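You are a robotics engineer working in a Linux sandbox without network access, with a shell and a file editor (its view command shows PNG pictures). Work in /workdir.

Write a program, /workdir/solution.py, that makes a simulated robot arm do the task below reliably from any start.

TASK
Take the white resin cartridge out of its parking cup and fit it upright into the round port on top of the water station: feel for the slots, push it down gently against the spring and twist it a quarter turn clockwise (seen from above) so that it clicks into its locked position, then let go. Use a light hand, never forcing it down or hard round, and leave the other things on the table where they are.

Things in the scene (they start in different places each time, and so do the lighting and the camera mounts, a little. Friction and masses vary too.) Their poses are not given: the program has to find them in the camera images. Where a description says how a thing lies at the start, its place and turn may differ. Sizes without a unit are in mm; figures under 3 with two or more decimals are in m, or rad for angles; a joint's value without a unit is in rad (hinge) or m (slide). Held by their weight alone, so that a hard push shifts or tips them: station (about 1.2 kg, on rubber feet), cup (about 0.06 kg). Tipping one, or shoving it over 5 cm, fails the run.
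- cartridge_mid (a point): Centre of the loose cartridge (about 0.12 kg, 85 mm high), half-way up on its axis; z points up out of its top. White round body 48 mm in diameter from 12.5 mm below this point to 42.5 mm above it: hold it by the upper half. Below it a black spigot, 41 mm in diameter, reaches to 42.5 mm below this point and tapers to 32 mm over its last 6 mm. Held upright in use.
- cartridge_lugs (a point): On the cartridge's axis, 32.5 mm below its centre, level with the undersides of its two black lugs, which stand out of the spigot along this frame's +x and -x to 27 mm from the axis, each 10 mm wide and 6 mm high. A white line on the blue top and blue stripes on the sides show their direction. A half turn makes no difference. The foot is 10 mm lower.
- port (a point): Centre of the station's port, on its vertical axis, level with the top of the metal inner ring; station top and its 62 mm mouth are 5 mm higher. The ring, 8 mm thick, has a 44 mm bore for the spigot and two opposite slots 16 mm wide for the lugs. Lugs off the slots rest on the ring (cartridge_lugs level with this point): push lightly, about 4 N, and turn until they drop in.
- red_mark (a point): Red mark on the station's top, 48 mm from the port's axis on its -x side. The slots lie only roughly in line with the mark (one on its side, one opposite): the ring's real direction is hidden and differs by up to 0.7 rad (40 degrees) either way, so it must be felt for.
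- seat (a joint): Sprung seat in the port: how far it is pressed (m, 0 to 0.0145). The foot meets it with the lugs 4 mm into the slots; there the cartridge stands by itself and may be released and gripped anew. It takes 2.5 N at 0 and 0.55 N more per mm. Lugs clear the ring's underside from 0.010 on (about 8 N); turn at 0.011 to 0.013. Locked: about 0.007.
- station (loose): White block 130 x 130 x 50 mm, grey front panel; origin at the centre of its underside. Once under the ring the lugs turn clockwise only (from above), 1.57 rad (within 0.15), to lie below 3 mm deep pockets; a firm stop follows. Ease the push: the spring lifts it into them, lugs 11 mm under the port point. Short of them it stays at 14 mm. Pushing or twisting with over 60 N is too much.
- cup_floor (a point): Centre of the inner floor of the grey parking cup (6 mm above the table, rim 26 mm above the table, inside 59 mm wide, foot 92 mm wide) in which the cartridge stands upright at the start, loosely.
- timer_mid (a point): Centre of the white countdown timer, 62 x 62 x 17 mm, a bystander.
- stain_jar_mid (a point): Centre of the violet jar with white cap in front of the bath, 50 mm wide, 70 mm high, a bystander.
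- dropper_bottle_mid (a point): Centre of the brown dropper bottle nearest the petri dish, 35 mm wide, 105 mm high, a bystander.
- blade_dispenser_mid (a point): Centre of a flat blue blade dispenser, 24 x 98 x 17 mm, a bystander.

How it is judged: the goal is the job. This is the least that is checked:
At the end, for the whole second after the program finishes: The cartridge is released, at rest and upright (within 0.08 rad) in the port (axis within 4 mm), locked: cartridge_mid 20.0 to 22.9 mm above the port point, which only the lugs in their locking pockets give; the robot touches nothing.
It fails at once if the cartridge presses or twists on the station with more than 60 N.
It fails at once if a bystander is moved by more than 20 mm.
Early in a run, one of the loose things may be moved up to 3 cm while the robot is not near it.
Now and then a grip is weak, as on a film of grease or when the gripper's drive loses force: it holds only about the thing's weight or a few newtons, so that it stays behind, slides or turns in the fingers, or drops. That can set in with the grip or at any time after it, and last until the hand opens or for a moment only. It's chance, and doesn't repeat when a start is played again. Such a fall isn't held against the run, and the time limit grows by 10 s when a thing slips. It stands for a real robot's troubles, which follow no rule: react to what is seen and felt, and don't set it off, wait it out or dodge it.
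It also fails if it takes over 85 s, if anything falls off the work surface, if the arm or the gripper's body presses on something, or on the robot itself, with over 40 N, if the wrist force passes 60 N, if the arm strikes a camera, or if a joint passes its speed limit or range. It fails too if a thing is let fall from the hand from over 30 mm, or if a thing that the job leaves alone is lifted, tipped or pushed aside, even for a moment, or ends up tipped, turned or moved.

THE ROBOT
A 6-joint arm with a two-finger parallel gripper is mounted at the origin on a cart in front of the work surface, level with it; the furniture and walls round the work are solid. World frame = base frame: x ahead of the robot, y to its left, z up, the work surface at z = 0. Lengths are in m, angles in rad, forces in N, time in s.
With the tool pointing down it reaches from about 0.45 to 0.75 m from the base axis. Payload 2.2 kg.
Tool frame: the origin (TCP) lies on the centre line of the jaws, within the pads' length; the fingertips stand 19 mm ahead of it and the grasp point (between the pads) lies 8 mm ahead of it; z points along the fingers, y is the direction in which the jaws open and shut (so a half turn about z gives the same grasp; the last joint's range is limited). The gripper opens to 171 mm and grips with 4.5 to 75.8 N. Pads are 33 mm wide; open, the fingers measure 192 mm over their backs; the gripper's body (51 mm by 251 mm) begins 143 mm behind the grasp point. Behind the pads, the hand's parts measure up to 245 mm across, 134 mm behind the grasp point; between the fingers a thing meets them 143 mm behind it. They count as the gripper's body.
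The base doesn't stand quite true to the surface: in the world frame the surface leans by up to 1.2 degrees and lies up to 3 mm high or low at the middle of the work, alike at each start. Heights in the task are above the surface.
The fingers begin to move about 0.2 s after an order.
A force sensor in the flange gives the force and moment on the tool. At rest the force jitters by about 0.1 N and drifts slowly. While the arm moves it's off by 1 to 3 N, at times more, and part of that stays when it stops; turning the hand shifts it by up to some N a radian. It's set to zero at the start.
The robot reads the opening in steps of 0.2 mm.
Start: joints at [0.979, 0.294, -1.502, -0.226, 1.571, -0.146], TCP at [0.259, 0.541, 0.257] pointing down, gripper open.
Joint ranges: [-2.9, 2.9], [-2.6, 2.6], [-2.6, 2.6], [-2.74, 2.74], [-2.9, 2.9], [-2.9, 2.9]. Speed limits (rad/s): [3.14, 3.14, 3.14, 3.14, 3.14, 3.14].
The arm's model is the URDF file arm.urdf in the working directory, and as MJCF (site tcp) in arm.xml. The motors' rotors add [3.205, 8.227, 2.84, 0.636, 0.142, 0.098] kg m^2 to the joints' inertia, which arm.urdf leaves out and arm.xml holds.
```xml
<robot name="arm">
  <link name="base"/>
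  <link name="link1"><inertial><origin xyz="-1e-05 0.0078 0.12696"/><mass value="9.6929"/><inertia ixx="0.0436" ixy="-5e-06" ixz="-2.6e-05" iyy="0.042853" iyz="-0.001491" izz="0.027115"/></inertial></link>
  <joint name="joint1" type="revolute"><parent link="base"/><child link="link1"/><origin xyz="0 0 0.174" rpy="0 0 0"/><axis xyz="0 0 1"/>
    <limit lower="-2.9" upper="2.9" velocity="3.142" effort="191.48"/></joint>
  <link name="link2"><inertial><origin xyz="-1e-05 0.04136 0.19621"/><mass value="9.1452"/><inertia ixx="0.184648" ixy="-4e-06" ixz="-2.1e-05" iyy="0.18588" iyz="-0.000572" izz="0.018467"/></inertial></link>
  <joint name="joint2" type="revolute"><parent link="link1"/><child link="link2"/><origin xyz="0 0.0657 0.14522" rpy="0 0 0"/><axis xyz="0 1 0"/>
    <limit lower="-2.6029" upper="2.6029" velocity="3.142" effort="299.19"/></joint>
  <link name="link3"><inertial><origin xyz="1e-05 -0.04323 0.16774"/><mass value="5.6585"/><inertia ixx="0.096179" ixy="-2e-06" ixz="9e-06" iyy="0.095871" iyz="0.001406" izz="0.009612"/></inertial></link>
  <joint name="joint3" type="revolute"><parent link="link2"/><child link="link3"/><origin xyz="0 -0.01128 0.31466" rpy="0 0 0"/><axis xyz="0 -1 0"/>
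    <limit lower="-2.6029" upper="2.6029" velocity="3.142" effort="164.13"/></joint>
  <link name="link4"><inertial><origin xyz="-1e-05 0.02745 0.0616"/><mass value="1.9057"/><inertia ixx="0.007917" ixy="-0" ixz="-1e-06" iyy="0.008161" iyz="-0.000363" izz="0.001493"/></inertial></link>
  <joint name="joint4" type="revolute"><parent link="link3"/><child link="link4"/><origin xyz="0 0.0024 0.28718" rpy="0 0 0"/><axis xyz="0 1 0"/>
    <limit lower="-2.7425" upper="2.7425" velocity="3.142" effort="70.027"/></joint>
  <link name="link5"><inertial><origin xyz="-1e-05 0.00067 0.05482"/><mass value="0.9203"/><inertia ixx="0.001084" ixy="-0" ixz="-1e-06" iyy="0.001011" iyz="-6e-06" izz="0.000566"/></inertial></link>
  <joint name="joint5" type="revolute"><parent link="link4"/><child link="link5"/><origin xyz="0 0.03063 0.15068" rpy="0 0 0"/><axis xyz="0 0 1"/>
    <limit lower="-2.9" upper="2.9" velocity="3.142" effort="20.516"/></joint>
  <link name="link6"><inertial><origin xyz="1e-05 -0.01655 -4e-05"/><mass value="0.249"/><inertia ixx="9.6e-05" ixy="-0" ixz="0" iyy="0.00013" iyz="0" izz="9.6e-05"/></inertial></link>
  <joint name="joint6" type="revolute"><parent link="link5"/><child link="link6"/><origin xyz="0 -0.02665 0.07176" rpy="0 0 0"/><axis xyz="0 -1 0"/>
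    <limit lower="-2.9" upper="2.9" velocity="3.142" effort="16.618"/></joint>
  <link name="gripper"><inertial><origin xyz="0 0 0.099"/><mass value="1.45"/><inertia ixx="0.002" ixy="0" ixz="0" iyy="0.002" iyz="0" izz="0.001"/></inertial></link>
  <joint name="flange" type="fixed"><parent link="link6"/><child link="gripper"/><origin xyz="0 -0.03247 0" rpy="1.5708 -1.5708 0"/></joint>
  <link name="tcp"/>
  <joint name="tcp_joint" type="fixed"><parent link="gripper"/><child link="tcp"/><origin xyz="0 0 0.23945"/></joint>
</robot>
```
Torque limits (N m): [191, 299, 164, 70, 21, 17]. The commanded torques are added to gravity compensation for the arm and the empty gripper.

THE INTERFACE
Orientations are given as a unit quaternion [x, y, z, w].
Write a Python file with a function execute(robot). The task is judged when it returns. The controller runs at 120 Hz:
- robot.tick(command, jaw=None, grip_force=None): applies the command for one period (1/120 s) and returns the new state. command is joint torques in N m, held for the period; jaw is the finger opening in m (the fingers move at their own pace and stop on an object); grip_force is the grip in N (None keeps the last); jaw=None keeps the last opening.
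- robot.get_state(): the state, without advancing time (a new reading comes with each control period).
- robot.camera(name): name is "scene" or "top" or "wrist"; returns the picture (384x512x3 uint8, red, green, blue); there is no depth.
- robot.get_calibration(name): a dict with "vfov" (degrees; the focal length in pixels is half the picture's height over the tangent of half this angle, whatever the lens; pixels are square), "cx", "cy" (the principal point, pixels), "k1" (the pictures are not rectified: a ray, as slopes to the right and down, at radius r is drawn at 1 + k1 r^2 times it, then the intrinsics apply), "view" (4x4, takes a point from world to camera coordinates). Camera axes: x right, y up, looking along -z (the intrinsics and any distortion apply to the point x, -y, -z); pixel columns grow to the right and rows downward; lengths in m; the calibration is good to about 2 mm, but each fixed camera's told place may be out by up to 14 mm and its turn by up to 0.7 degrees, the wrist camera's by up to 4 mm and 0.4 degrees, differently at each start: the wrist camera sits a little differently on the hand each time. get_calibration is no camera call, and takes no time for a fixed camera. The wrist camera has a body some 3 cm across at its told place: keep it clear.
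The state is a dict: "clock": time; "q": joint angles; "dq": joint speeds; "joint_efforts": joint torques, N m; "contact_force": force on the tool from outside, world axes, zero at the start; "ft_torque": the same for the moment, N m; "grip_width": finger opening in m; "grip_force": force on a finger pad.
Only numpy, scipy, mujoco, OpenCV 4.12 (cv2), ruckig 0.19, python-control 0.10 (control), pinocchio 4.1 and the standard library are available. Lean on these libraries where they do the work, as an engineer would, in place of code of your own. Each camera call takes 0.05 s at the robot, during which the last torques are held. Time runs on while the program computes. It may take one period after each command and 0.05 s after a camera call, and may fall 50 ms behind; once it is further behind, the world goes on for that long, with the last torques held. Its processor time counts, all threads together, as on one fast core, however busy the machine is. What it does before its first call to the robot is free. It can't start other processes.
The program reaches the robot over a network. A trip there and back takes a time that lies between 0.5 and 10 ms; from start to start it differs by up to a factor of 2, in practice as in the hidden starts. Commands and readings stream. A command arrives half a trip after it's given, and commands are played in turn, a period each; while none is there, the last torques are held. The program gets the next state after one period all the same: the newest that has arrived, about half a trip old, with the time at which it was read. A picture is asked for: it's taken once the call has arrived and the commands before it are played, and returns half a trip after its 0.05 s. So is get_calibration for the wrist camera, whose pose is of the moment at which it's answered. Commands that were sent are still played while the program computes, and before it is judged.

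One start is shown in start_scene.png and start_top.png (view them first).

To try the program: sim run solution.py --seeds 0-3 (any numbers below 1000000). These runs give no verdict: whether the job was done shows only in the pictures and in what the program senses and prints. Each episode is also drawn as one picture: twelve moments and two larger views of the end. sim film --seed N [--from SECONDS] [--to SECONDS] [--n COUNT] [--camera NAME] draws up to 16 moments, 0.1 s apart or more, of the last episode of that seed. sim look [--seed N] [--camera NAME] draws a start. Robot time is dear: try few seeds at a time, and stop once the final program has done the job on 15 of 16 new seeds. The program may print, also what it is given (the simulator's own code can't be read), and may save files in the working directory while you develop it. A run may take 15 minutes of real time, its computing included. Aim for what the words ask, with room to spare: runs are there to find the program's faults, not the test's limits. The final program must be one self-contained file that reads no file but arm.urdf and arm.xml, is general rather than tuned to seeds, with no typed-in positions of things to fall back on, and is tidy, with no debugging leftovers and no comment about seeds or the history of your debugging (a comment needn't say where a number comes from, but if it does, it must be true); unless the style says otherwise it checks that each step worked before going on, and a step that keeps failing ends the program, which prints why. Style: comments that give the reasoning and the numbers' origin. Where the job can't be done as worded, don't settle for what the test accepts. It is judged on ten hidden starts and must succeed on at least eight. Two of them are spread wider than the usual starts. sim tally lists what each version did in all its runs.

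View /workdir/start_scene.png

View /workdir/start_top.png

```bash
cd /workdir; ls -la; cat arm.xml; sim --help; sim run --help; sim look --help; sim film --help; nproc
```

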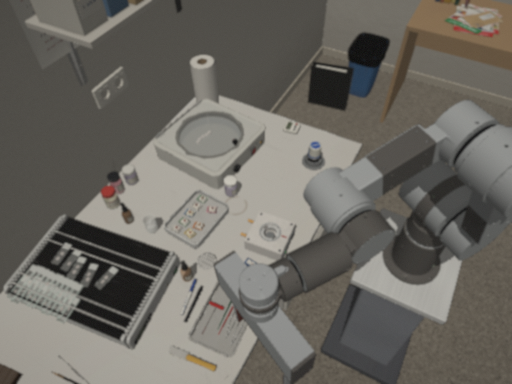

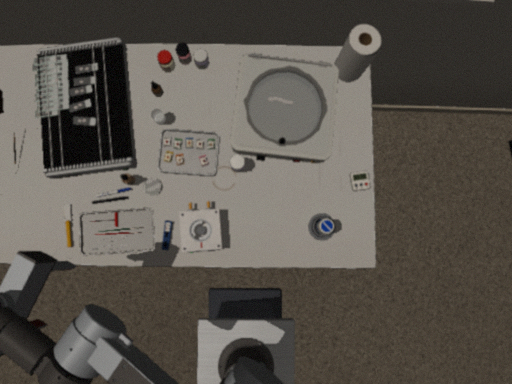

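```text
total 596
drwxr-xr-x  3 agent agent   4096 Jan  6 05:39 .
drwxr-xr-x 23 root  root    4096 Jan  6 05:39 ..
-rw-r--r--  1 agent agent   3069 Jan  1  1970 arm.urdf
-rw-r--r--  1 agent agent   2104 Jan  1  1970 arm.xml
drwxr-xr-x  2 agent agent   4096 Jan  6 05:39 pics
-rw-r--r--  1 agent agent 259995 Jan  1  1970 start_scene.png
-rw-r--r--  1 agent agent 326810 Jan  1  1970 start_top.png
<mujoco model="arm">
  <compiler angle="radian" eulerseq="XYZ"/>
  <worldbody>
    <body name="link1" pos="0 0 0.174" euler="0 0 0">
      <joint name="joint1" axis="0 0 1" range="-2.9 2.9" armature="3.21"/>
      <inertial pos="-1e-05 0.0078 0.12696" mass="9.6929" fullinertia="0.0436 0.042853 0.027115 -5e-06 -2.6e-05 -0.001491"/>
      <body name="link2" pos="0 0.0657 0.14522" euler="0 0 0">
        <joint name="joint2" axis="0 1 0" range="-2.6029 2.6029" armature="8.23"/>
        <inertial pos="-1e-05 0.04136 0.19621" mass="9.1452" fullinertia="0.184648 0.18588 0.018467 -4e-06 -2.1e-05 -0.000572"/>
        <body name="link3" pos="0 -0.01128 0.31466" euler="0 0 0">
          <joint name="joint3" axis="0 -1 0" range="-2.6029 2.6029" armature="2.84"/>
          <inertial pos="1e-05 -0.04323 0.16774" mass="5.6585" fullinertia="0.096179 0.095871 0.009612 -2e-06 9e-06 0.001406"/>
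          <body name="link4" pos="0 0.0024 0.28718" euler="0 0 0">
            <joint name="joint4" axis="0 1 0" range="-2.7425 2.7425" armature="0.636"/>
            <inertial pos="-1e-05 0.02745 0.0616" mass="1.9057" fullinertia="0.007917 0.008161 0.001493 -0 -1e-06 -0.000363"/>
            <body name="link5" pos="0 0.03063 0.15068" euler="0 0 0">
              <joint name="joint5" axis="0 0 1" range="-2.9 2.9" armature="0.142"/>
              <inertial pos="-1e-05 0.00067 0.05482" mass="0.9203" fullinertia="0.001084 0.001011 0.000566 -0 -1e-06 -6e-06"/>
              <body name="link6" pos="0 -0.02665 0.07176" euler="0 0 0">
                <joint name="joint6" axis="0 -1 0" range="-2.9 2.9" armature="0.0983"/>
                <inertial pos="1e-05 -0.01655 -4e-05" mass="0.249" fullinertia="9.6e-05 0.00013 9.6e-05 -0 0 0"/>
                <body name="gripper" pos="0 -0.03247 0" euler="1.5708 -1.5708 0">
                  <inertial pos="0 0 0.099" mass="1.45" diaginertia="0.002 0.002 0.001"/>
                  <site name="tcp" pos="0 0 0.23945"/>
                </body>
              </body>
            </body>
          </body>
        </body>
      </body>
    </body>
  </worldbody>
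</mujoco>usage: sim [-h] {run,look,film,tally} ...

positional arguments:
  {run,look,film,tally}

options:
  -h, --help            show this help message and exit
usage: sim run [-h] [--seeds SEEDS] [--film] program

positional arguments:
  program

options:
  -h, --help     show this help message and exit
  --seeds SEEDS
  --film
usage: sim look [-h] [--seed SEED] [--camera CAMERA]

options:
  -h, --help       show this help message and exit
  --seed SEED
  --camera CAMERA
usage: sim film [-h] [--seed SEED] [--from START] [--to STOP] [--n N]
                [--camera CAMERA]

options:
  -h, --help       show this help message and exit
  --seed SEED
  --from START
  --to STOP
  --n N
  --camera CAMERA
4
```

```bash
cd /workdir; for s in 1 2 3 4 5 6; do sim look --seed $s --camera top; done; sim look --seed 1 --camera wrist; sim look --seed 1; ls pics; python3 -c "import matplotlib, PIL"; sim tally
```

```text
picture: /workdir/pics/look_1.png
picture: /workdir/pics/look_2.png
picture: /workdir/pics/look_3.png
picture: /workdir/pics/look_4.png
picture: /workdir/pics/look_5.png
picture: /workdir/pics/look_6.png
picture: /workdir/pics/look_7.png
picture: /workdir/pics/look_8.png
look_1.png
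look_2.png
look_3.png
look_4.png
look_5.png
look_6.png
look_7.png
look_8.png
no runs yet
```

```bash
cd /workdir; python3 -c "
import cv2,numpy as np
im=[cv2.imread(f'pics/look_{i}.png') for i in range(1,9)]
print([i.shape for i in im])
cv2.imwrite('m.png',np.vstack([np.hstack(im[i:i+2]) for i in (0,2,4,6)]))"
```

View /workdir/m.png

```text
[(384, 512, 3), (384, 512, 3), (384, 512, 3), (384, 512, 3), (384, 512, 3), (384, 512, 3), (384, 512, 3), (384, 512, 3)]
```

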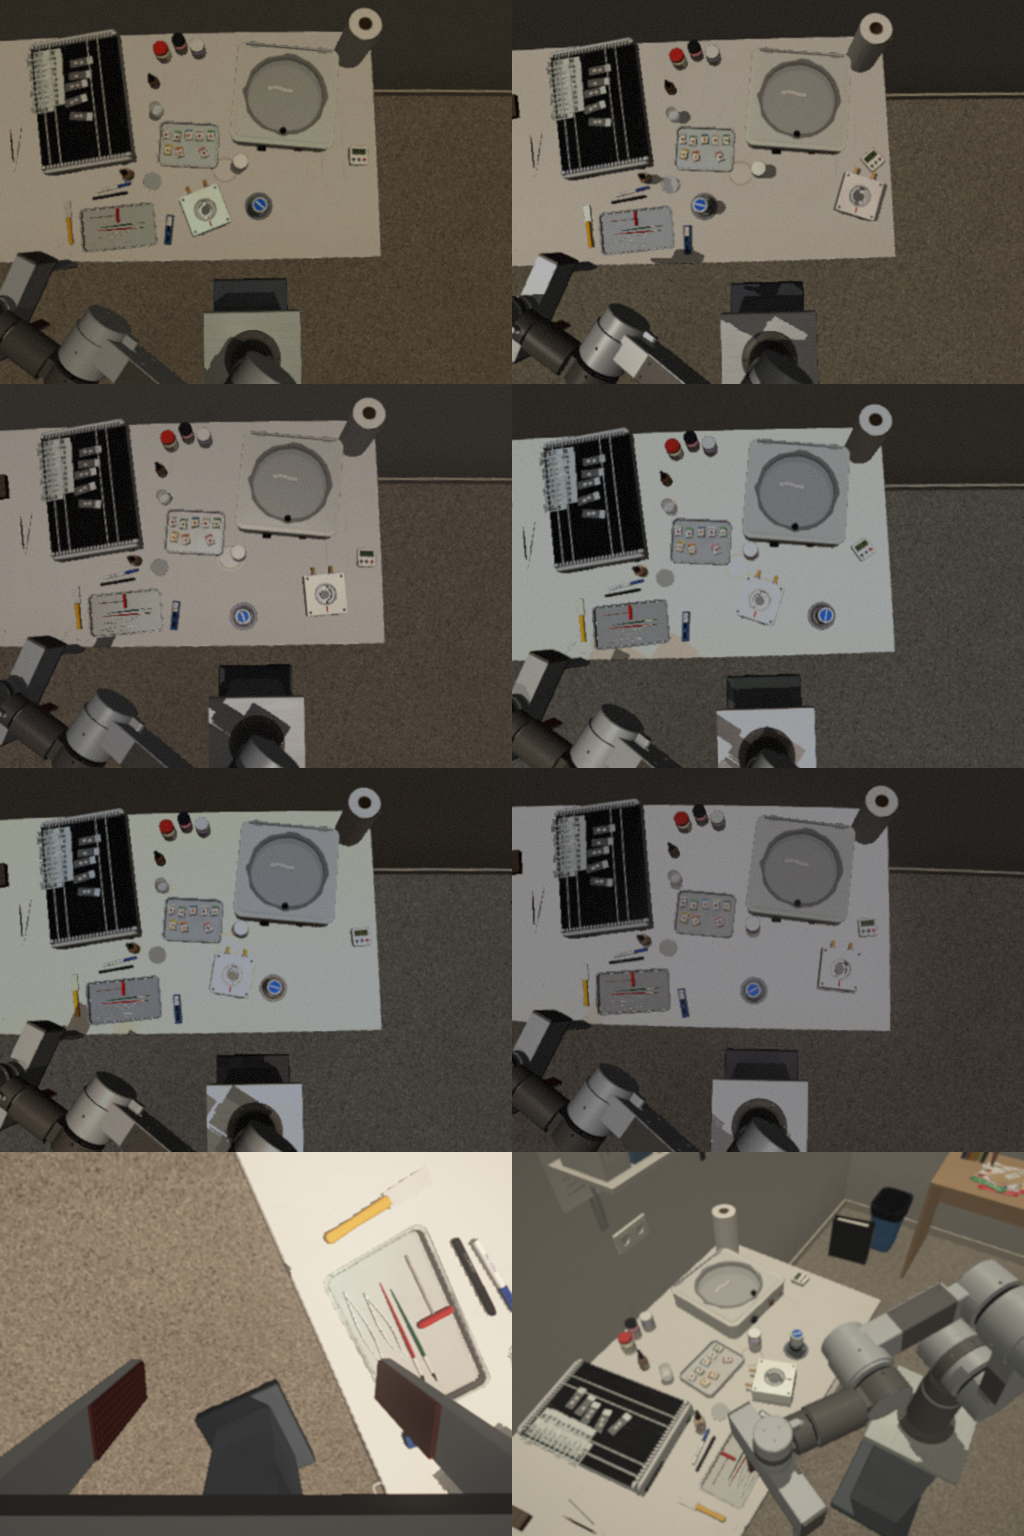

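```bash
cd /workdir; mkdir -p dev; cat > dev/p0.py <<'E'
import numpy as np, pickle, mujoco
np.set_printoptions(precision=4,suppress=True,linewidth=150)
def execute(robot):
    s=robot.get_state(); print(s)
    m=mujoco.MjModel.from_xml_path('arm.xml'); d=mujoco.MjData(m)
    d.qpos[:]=s['q']; mujoco.mj_forward(m,d)
    T=np.eye(4);T[:3,:3]=d.site_xmat[0].reshape(3,3);T[:3,3]=d.site_xpos[0]
    print(T)
    for n in ('scene','top','wrist'):
        c=robot.get_calibration(n); print(n,c); print(np.linalg.inv(c['view']))
    print(np.linalg.inv(T)@np.linalg.inv(c['view']))
    for i in range(12):
        s=robot.tick(np.zeros(6)); print(s['clock'],s['q'],s['dq'],s['joint_efforts'],s['contact_force'],s['ft_torque'])
E
sim run dev/p0.py --seeds 1
```

```text
seed 1: ran (1.4 s)
  peaks (forces smoothed over 0.04 s; joint_speed as a share of its limit): {'wrist_N': 2.99, 'joint_speed': 0.04}
  printed:
    {'clock': 0.0, 'q': array([ 0.9787,  0.3025, -1.5128, -0.2199,  1.5708, -0.1463]), 'dq': array([-0.0002,  0.0002, -0.0008, -0.    ,  0.001 ,  0.0008]), 'joint_efforts': array([ -0.1087, -44.5943,  28.5239,  -6.7182,  -0.003 ,   0.0114]), 'contact_force': array([0., 0., 0.]), 'ft_torque': array([0.0105, 0.007 , 0.0039]), 'grip_force': 0.0, 'grip_width': 0.17138}
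    [[ 0.431   0.9023 -0.0138  0.2552]
     [ 0.902  -0.4312 -0.0204  0.5362]
     [-0.0244 -0.0037 -0.9997  0.2461]
     [ 0.      0.      0.      1.    ]]
    scene {'vfov': 50.360497813218274, 'cx': 255.45255075092203, 'cy': 186.97609915708588, 'k1': -0.034356952501201375, 'view': array([[-0.8567, -0.5157, -0.0123,  0.5237],
           [ 0.3982, -0.6764,  0.6196, -0.2499],
           [-0.3279,  0.5259,  0.7848, -1.3101],
           [ 0.    ,  0.    ,  0.    ,  1.    ]])}
    [[-0.8567  0.3982 -0.3279  0.1187]
     [-0.5157 -0.6764  0.5259  0.79  ]
     [-0.0123  0.6196  0.7848  1.1895]
     [ 0.      0.      0.      1.    ]]
    top {'vfov': 50.011034517194766, 'cx': 249.7814642226428, 'cy': 188.90759040394695, 'k1': -0.08217381123993572, 'view': array([[-0.019 , -0.9998, -0.0111,  0.0252],
           [ 0.9964, -0.0198,  0.082 , -0.5416],
           [-0.0822, -0.0095,  0.9966, -1.3213],
           [ 0.    ,  0.    ,  0.    ,  1.    ]])}
    [[-0.019   0.9964 -0.0822  0.4316]
     [-0.9998 -0.0198 -0.0095  0.002 ]
     [-0.0111  0.082   0.9966  1.3614]
     [ 0.      0.      0.      1.    ]]
    wrist {'vfov': 59.697664661901875, 'cx': 254.1504506877315, 'cy': 190.4651336278054, 'k1': -0.007432965226219001, 'view': array([[ 0.902 , -0.4316, -0.0038,  0.0097],
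           [ 0.4162,  0.8722, -0.2571, -0.5407],
           [ 0.1143,  0.2303,  0.9664, -0.6233],
           [ 0.    ,  0.    ,  0.    ,  1.    ]])}
    [[ 0.902   0.4162  0.1143  0.2875]
     [-0.4316  0.8722  0.2303  0.6193]
     [-0.0038 -0.2571  0.9664  0.4634]
     [ 0.      0.      0.      1.    ]]
    [[-0.0005  0.9724  0.2334  0.0836]
     [ 1.      0.0004  0.0003 -0.0075]
     [ 0.0002  0.2334 -0.9724 -0.2193]
     [ 0.      0.      0.      1.    ]]
    0.0083 [ 0.9787  0.3025 -1.5128 -0.2199  1.5708 -0.1463] [-0.0003  0.0001 -0.0003 -0.001   0.0002 -0.0009] [ -0.1303 -43.0205  27.9941  -6.6438  -0.0209  -0.0039] [ 0.1058 -0.023  -0.114 ] [0.0035 0.0016 0.0078]
    0.0167 [ 0.9787  0.3025 -1.5128 -0.2199  1.5708 -0.1463] [-0.0011 -0.001   0.0003  0.0002 -0.0005  0.0001] [ -0.1158 -43.0355  28.0105  -6.6445  -0.0005  -0.0063] [ 0.0586 -0.3463 -0.0053] [-0.0005 -0.0119 -0.0106]
    0.025 [ 0.9787  0.3024 -1.5128 -0.2199  1.5709 -0.1463] [ 0.0005 -0.0008 -0.0005  0.0005 -0.0011  0.0003] [ -0.1185 -43.0258  27.9984  -6.6514  -0.0149  -0.0081] [ 0.0849 -0.1043 -0.0468] [ 0.0033 -0.0064  0.0004]
    0.0333 [ 0.9787  0.3024 -1.5128 -0.2199  1.5708 -0.1463] [-0.0006 -0.0001  0.0007 -0.0005  0.     -0.0006] [ -0.1127 -43.0411  27.9982  -6.6523  -0.0159  -0.0071] [-0.0343 -0.091   0.3323] [-0.0017 -0.0095  0.0064]
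    0.0417 [ 0.9787  0.3024 -1.5128 -0.2199  1.5708 -0.1463] [ 0.0008 -0.0003 -0.0001 -0.0003 -0.0005  0.0005] [ -0.115  -43.0246  28.0075  -6.6529  -0.0152  -0.0077] [-0.1648  0.0681  0.3446] [ 0.0058  0.0047 -0.0045]
    0.05 [ 0.9787  0.3024 -1.5127 -0.22    1.5708 -0.1463] [ 0.0008  0.0004 -0.0004 -0.0006  0.0012  0.0006] [ -0.1275 -43.0229  28.0119  -6.6504  -0.0201   0.026 ] [ 0.015  -0.0417  0.3188] [ 0.0091 -0.0127 -0.002 ]
    0.0583 [ 0.9787  0.3024 -1.5127 -0.22    1.5708 -0.1463] [-0.0003  0.0003 -0.0001  0.0001  0.0008  0.0003] [ -0.1217 -43.0305  27.9947  -6.6364  -0.0039   0.0007] [ 0.2021 -0.0172  0.3767] [-0.0047 -0.008  -0.0001]
    0.0667 [ 0.9787  0.3023 -1.5127 -0.22    1.5708 -0.1463] [-0.0001 -0.0001  0.0005 -0.0008 -0.0002 -0.0001] [ -0.1231 -43.0092  28.0116  -6.6543  -0.0252   0.0087] [0.091  0.0436 0.396 ] [-0.0075 -0.0068  0.0049]
    0.075 [ 0.9787  0.3023 -1.5127 -0.22    1.5708 -0.1463] [-0.0011 -0.0001 -0.0007 -0.0005  0.     -0.0003] [ -0.119  -43.0037  28.0068  -6.6466   0.0003   0.0068] [0.2091 0.1381 0.2998] [-0.0068 -0.0138 -0.0095]
    0.0833 [ 0.9787  0.3023 -1.5127 -0.22    1.5708 -0.1463] [ 0.0004  0.0006 -0.0001 -0.0011  0.0008 -0.0001] [ -0.1152 -43.0262  28.0064  -6.6547  -0.0086   0.0062] [-0.0204  0.1955  0.3345] [ 0.0149 -0.0133 -0.0011]
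    0.0917 [ 0.9787  0.3023 -1.5126 -0.22    1.5708 -0.1463] [-0.0002 -0.0006  0.0001 -0.0006 -0.0001 -0.0007] [ -0.1123 -43.0368  27.9887  -6.6545  -0.0038  -0.0012] [ 0.1107 -0.0232  0.3408] [ 0.0224 -0.0077 -0.008 ]
    0.1 [ 0.9787  0.3023 -1.5126 -0.22    1.5708 -0.1463] [-0.0002 -0.0004 -0.0004  0.0007 -0.0004  0.0001] [ -0.119  -43.0244  28.0135  -6.651   -0.027    0.006 ] [0.2167 0.0506 0.4421] [ 0.008  -0.0055  0.0002]
seed 1 drawn, picture: /workdir/pics/film_1_1.png
1 run
```

```bash
cd /workdir; python3 -c "
import cv2,numpy as np
im=[cv2.imread(f'pics/look_{i}.png') for i in range(1,7)]
im=[cv2.resize(i[140:270,150:400],None,fx=3.5,fy=3.5,interpolation=cv2.INTER_CUBIC) for i in im]
cv2.imwrite('m.png',cv2.convertScaleAbs(np.vstack([np.hstack(im[i:i+2]) for i in (0,2,4)]),alpha=1.4))"
cat > dev/p1.py <<'E'
import numpy as np, pickle, mujoco, cv2
from scipy.spatial.transform import Rotation as Rot
np.set_printoptions(precision=4,suppress=True,linewidth=150)
DT=1/120
def pose(x):
    c,s=np.cos(x[3]),np.sin(x[3])
    return np.array([[c,s,0],[s,-c,0],[0,0,-1.]])
class Arm:
    def __init__(s,robot):
        s.m=mujoco.MjModel.from_xml_path('arm.xml'); s.m.opt.gravity[:]=0; s.d=mujoco.MjData(s.m)
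        s.r=robot; s.s=robot.get_state(); s.q=s.s['q'].copy(); s.v=np.zeros(6); s.I=np.zeros(6); s.log=[]
        p,R,_=s.fk(s.q); s.x=np.r_[p,np.arctan2(R[1,0],R[0,0])]
    def fk(s,q):
        s.d.qpos[:]=q; mujoco.mj_kinematics(s.m,s.d); mujoco.mj_comPos(s.m,s.d)
        J=np.zeros((6,6)); mujoco.mj_jacSite(s.m,s.d,J[:3],J[3:],0)
        return s.d.site_xpos[0].copy(),s.d.site_xmat[0].reshape(3,3).copy(),J
    def ik(s,x,q):
        for i in range(8):
            p,R,J=s.fk(q); e=np.r_[x[:3]-p,Rot.from_matrix(pose(x)@R.T).as_rotvec()]
            q=q+np.linalg.solve(J,e)
            if np.abs(e).max()<1e-4:break
        return q
    def stepq(s,q,jaw=None,gf=None):
        v=(q-s.q)/DT; a=(v-s.v)/DT; s.q=q; s.v=v
        s.d.qpos[:]=s.s['q']; s.d.qvel[:]=s.s['dq']; mujoco.mj_forward(s.m,s.d)
        M=np.zeros((6,6)); mujoco.mj_fullM(s.m,M,s.d.qM) if hasattr(s.d,'qM') else mujoco.mj_fullM(s.m,s.d,M)
        e=q-v*DT*1.5-s.s['q']; w=25
        s.I+=M@e*w*w*5*DT
        tau=M@(a+w*w*e+1.6*w*(v-s.s['dq']))+s.d.qfrc_bias+s.I
        s.s=s.r.tick(tau,jaw,gf)
        s.log.append(np.r_[s.s['clock'],q,s.s['q'],s.s['dq'],tau,s.s['joint_efforts'],s.s['contact_force'],s.s['ft_torque'],s.s['grip_width'],s.s['grip_force'],s.x])
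    def move(s,x,T,jaw=None,joint=False):
        x0=s.x.copy(); x=np.array(x,float); n=int(T/DT); q0=s.q.copy()
        if joint:q1=s.ik(x,q0)
        for i in range(1,n+1):
            u=i/n; u=u**3*(10-15*u+6*u*u); s.x=x0+(x-x0)*u
            s.stepq(q0+(q1-q0)*u if joint else s.ik(s.x,s.q),jaw)
    def wait(s,T,jaw=None,gf=None):
        for i in range(int(T/DT)):s.stepq(s.q,jaw,gf)
def back(c,uv,z):
    f=192/np.tan(np.radians(c['vfov'])/2); K=np.array([[f,0,c['cx']],[0,f,c['cy']],[0,0,1]])
    n=cv2.undistortPoints(np.array([[uv]],float),K,np.array([c['k1'],0,0,0]))[0,0]
    T=np.linalg.inv(c['view']); r=T[:3,:3]@[n[0],-n[1],-1]; return T[:3,3]+r*(z-T[2,3])/r[2]
def execute(robot):
    a=Arm(robot); c=robot.get_calibration('top'); S=back(c,(206,208),.05); C=back(c,(259,204),.091); print(S,C)
    pics=[]
    def shot():
        a.wait(.4); im=robot.camera('wrist'); cal=robot.get_calibration('wrist'); a.s=robot.get_state(); pics.append((im,cal,a.s['q'].copy())); a.wait(.1)
    a.move(a.x+[0,0,.01,0],.6,joint=True)
    a.move([S[0],S[1],.2,0],2.5,jaw=.09); shot()
    a.move([S[0],S[1],.1,0],1); shot()
    a.move([S[0],S[1],.1,1.5],1.5); shot()
    a.move([S[0],S[1],.1,-1.5],4); shot()
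    a.move([S[0],S[1],.1,0],2); a.wait(.5)
    a.move([S[0],S[1],.085,0],2); a.wait(.5)
    a.move([S[0],S[1],.1,0],2); a.wait(.5)
    a.move([S[0],S[1],.16,0],.8)
    a.move([C[0],C[1],.16,0],1.2); shot()
    a.move([C[0],C[1],.125,1.5],1.5); shot()
    pickle.dump((np.array(a.log),pics),open('dev/p1.pkl','wb'))
E
sim run dev/p1.py --seeds 1
```

View /workdir/m.png

```text
seed 1: stopped at 0.00 s: the program stopped with an error, or used up its computing time (0.0 s)
  peaks (forces smoothed over 0.04 s; joint_speed as a share of its limit): {'wrist_N': 0.0, 'joint_speed': 0.0}
  printed:
    Traceback (most recent call last):
      File "/workdir/dev/p1.py", line 49, in execute
        a.move(a.x+[0,0,.01,0],.6,joint=True)
        ~~~~~~^^^^^^^^^^^^^^^^^^^^^^^^^^^^^^^
      File "/workdir/dev/p1.py", line 37, in move
        s.stepq(q0+(q1-q0)*u if joint else s.ik(s.x,s.q),jaw)
        ~~~~~~~^^^^^^^^^^^^^^^^^^^^^^^^^^^^^^^^^^^^^^^^^^^^^^
      File "/workdir/dev/p1.py", line 26, in stepq
        M=np.zeros((6,6)); mujoco.mj_fullM(s.m,M,s.d.qM) if hasattr(s.d,'qM') else mujoco.mj_fullM(s.m,s.d,M)
                           ~~~~~~~~~~~~~~~^^^^^^^^^^^^^^
    TypeError: mj_fullM(): incompatible function arguments. The following argument types are supported:
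        1. (m: mujoco._structs.MjModel, d: mujoco._structs.MjData, dst: typing.Annotated[numpy.typing.NDArray[numpy.float64], "[m, n]", "flags.writeable", "flags.c_contiguous"]) -> None
    
    Invoked with: <mujoco._structs.MjModel object at 0x7f5b1e55fd30>, array([[0., 0., 0., 0., 0., 0.],
           [0., 0., 0., 0., 0., 0.],
           [0., 0., 0., 0., 0., 0.],
           [0., 0., 0., 0., 0., 0.],
           [0., 0., 0., 0., 0., 0.],
           [0., 0., 0., 0., 0., 0.]]), array([ 5.1747, 11.0515, -0.2683,  4.0601, -1.2477, -0.0517,  0.8142, -0.385 ,  0.3717,  0.0224,  0.1814, -0.    ,  0.    , -0.    ,  0.1414,
            0.0994,  0.    , -0.    ,  0.    ,  0.    , -0.0011])
    [0.4813 0.1553 0.05  ] [ 0.489  -0.0135  0.091 ]
1 run
```

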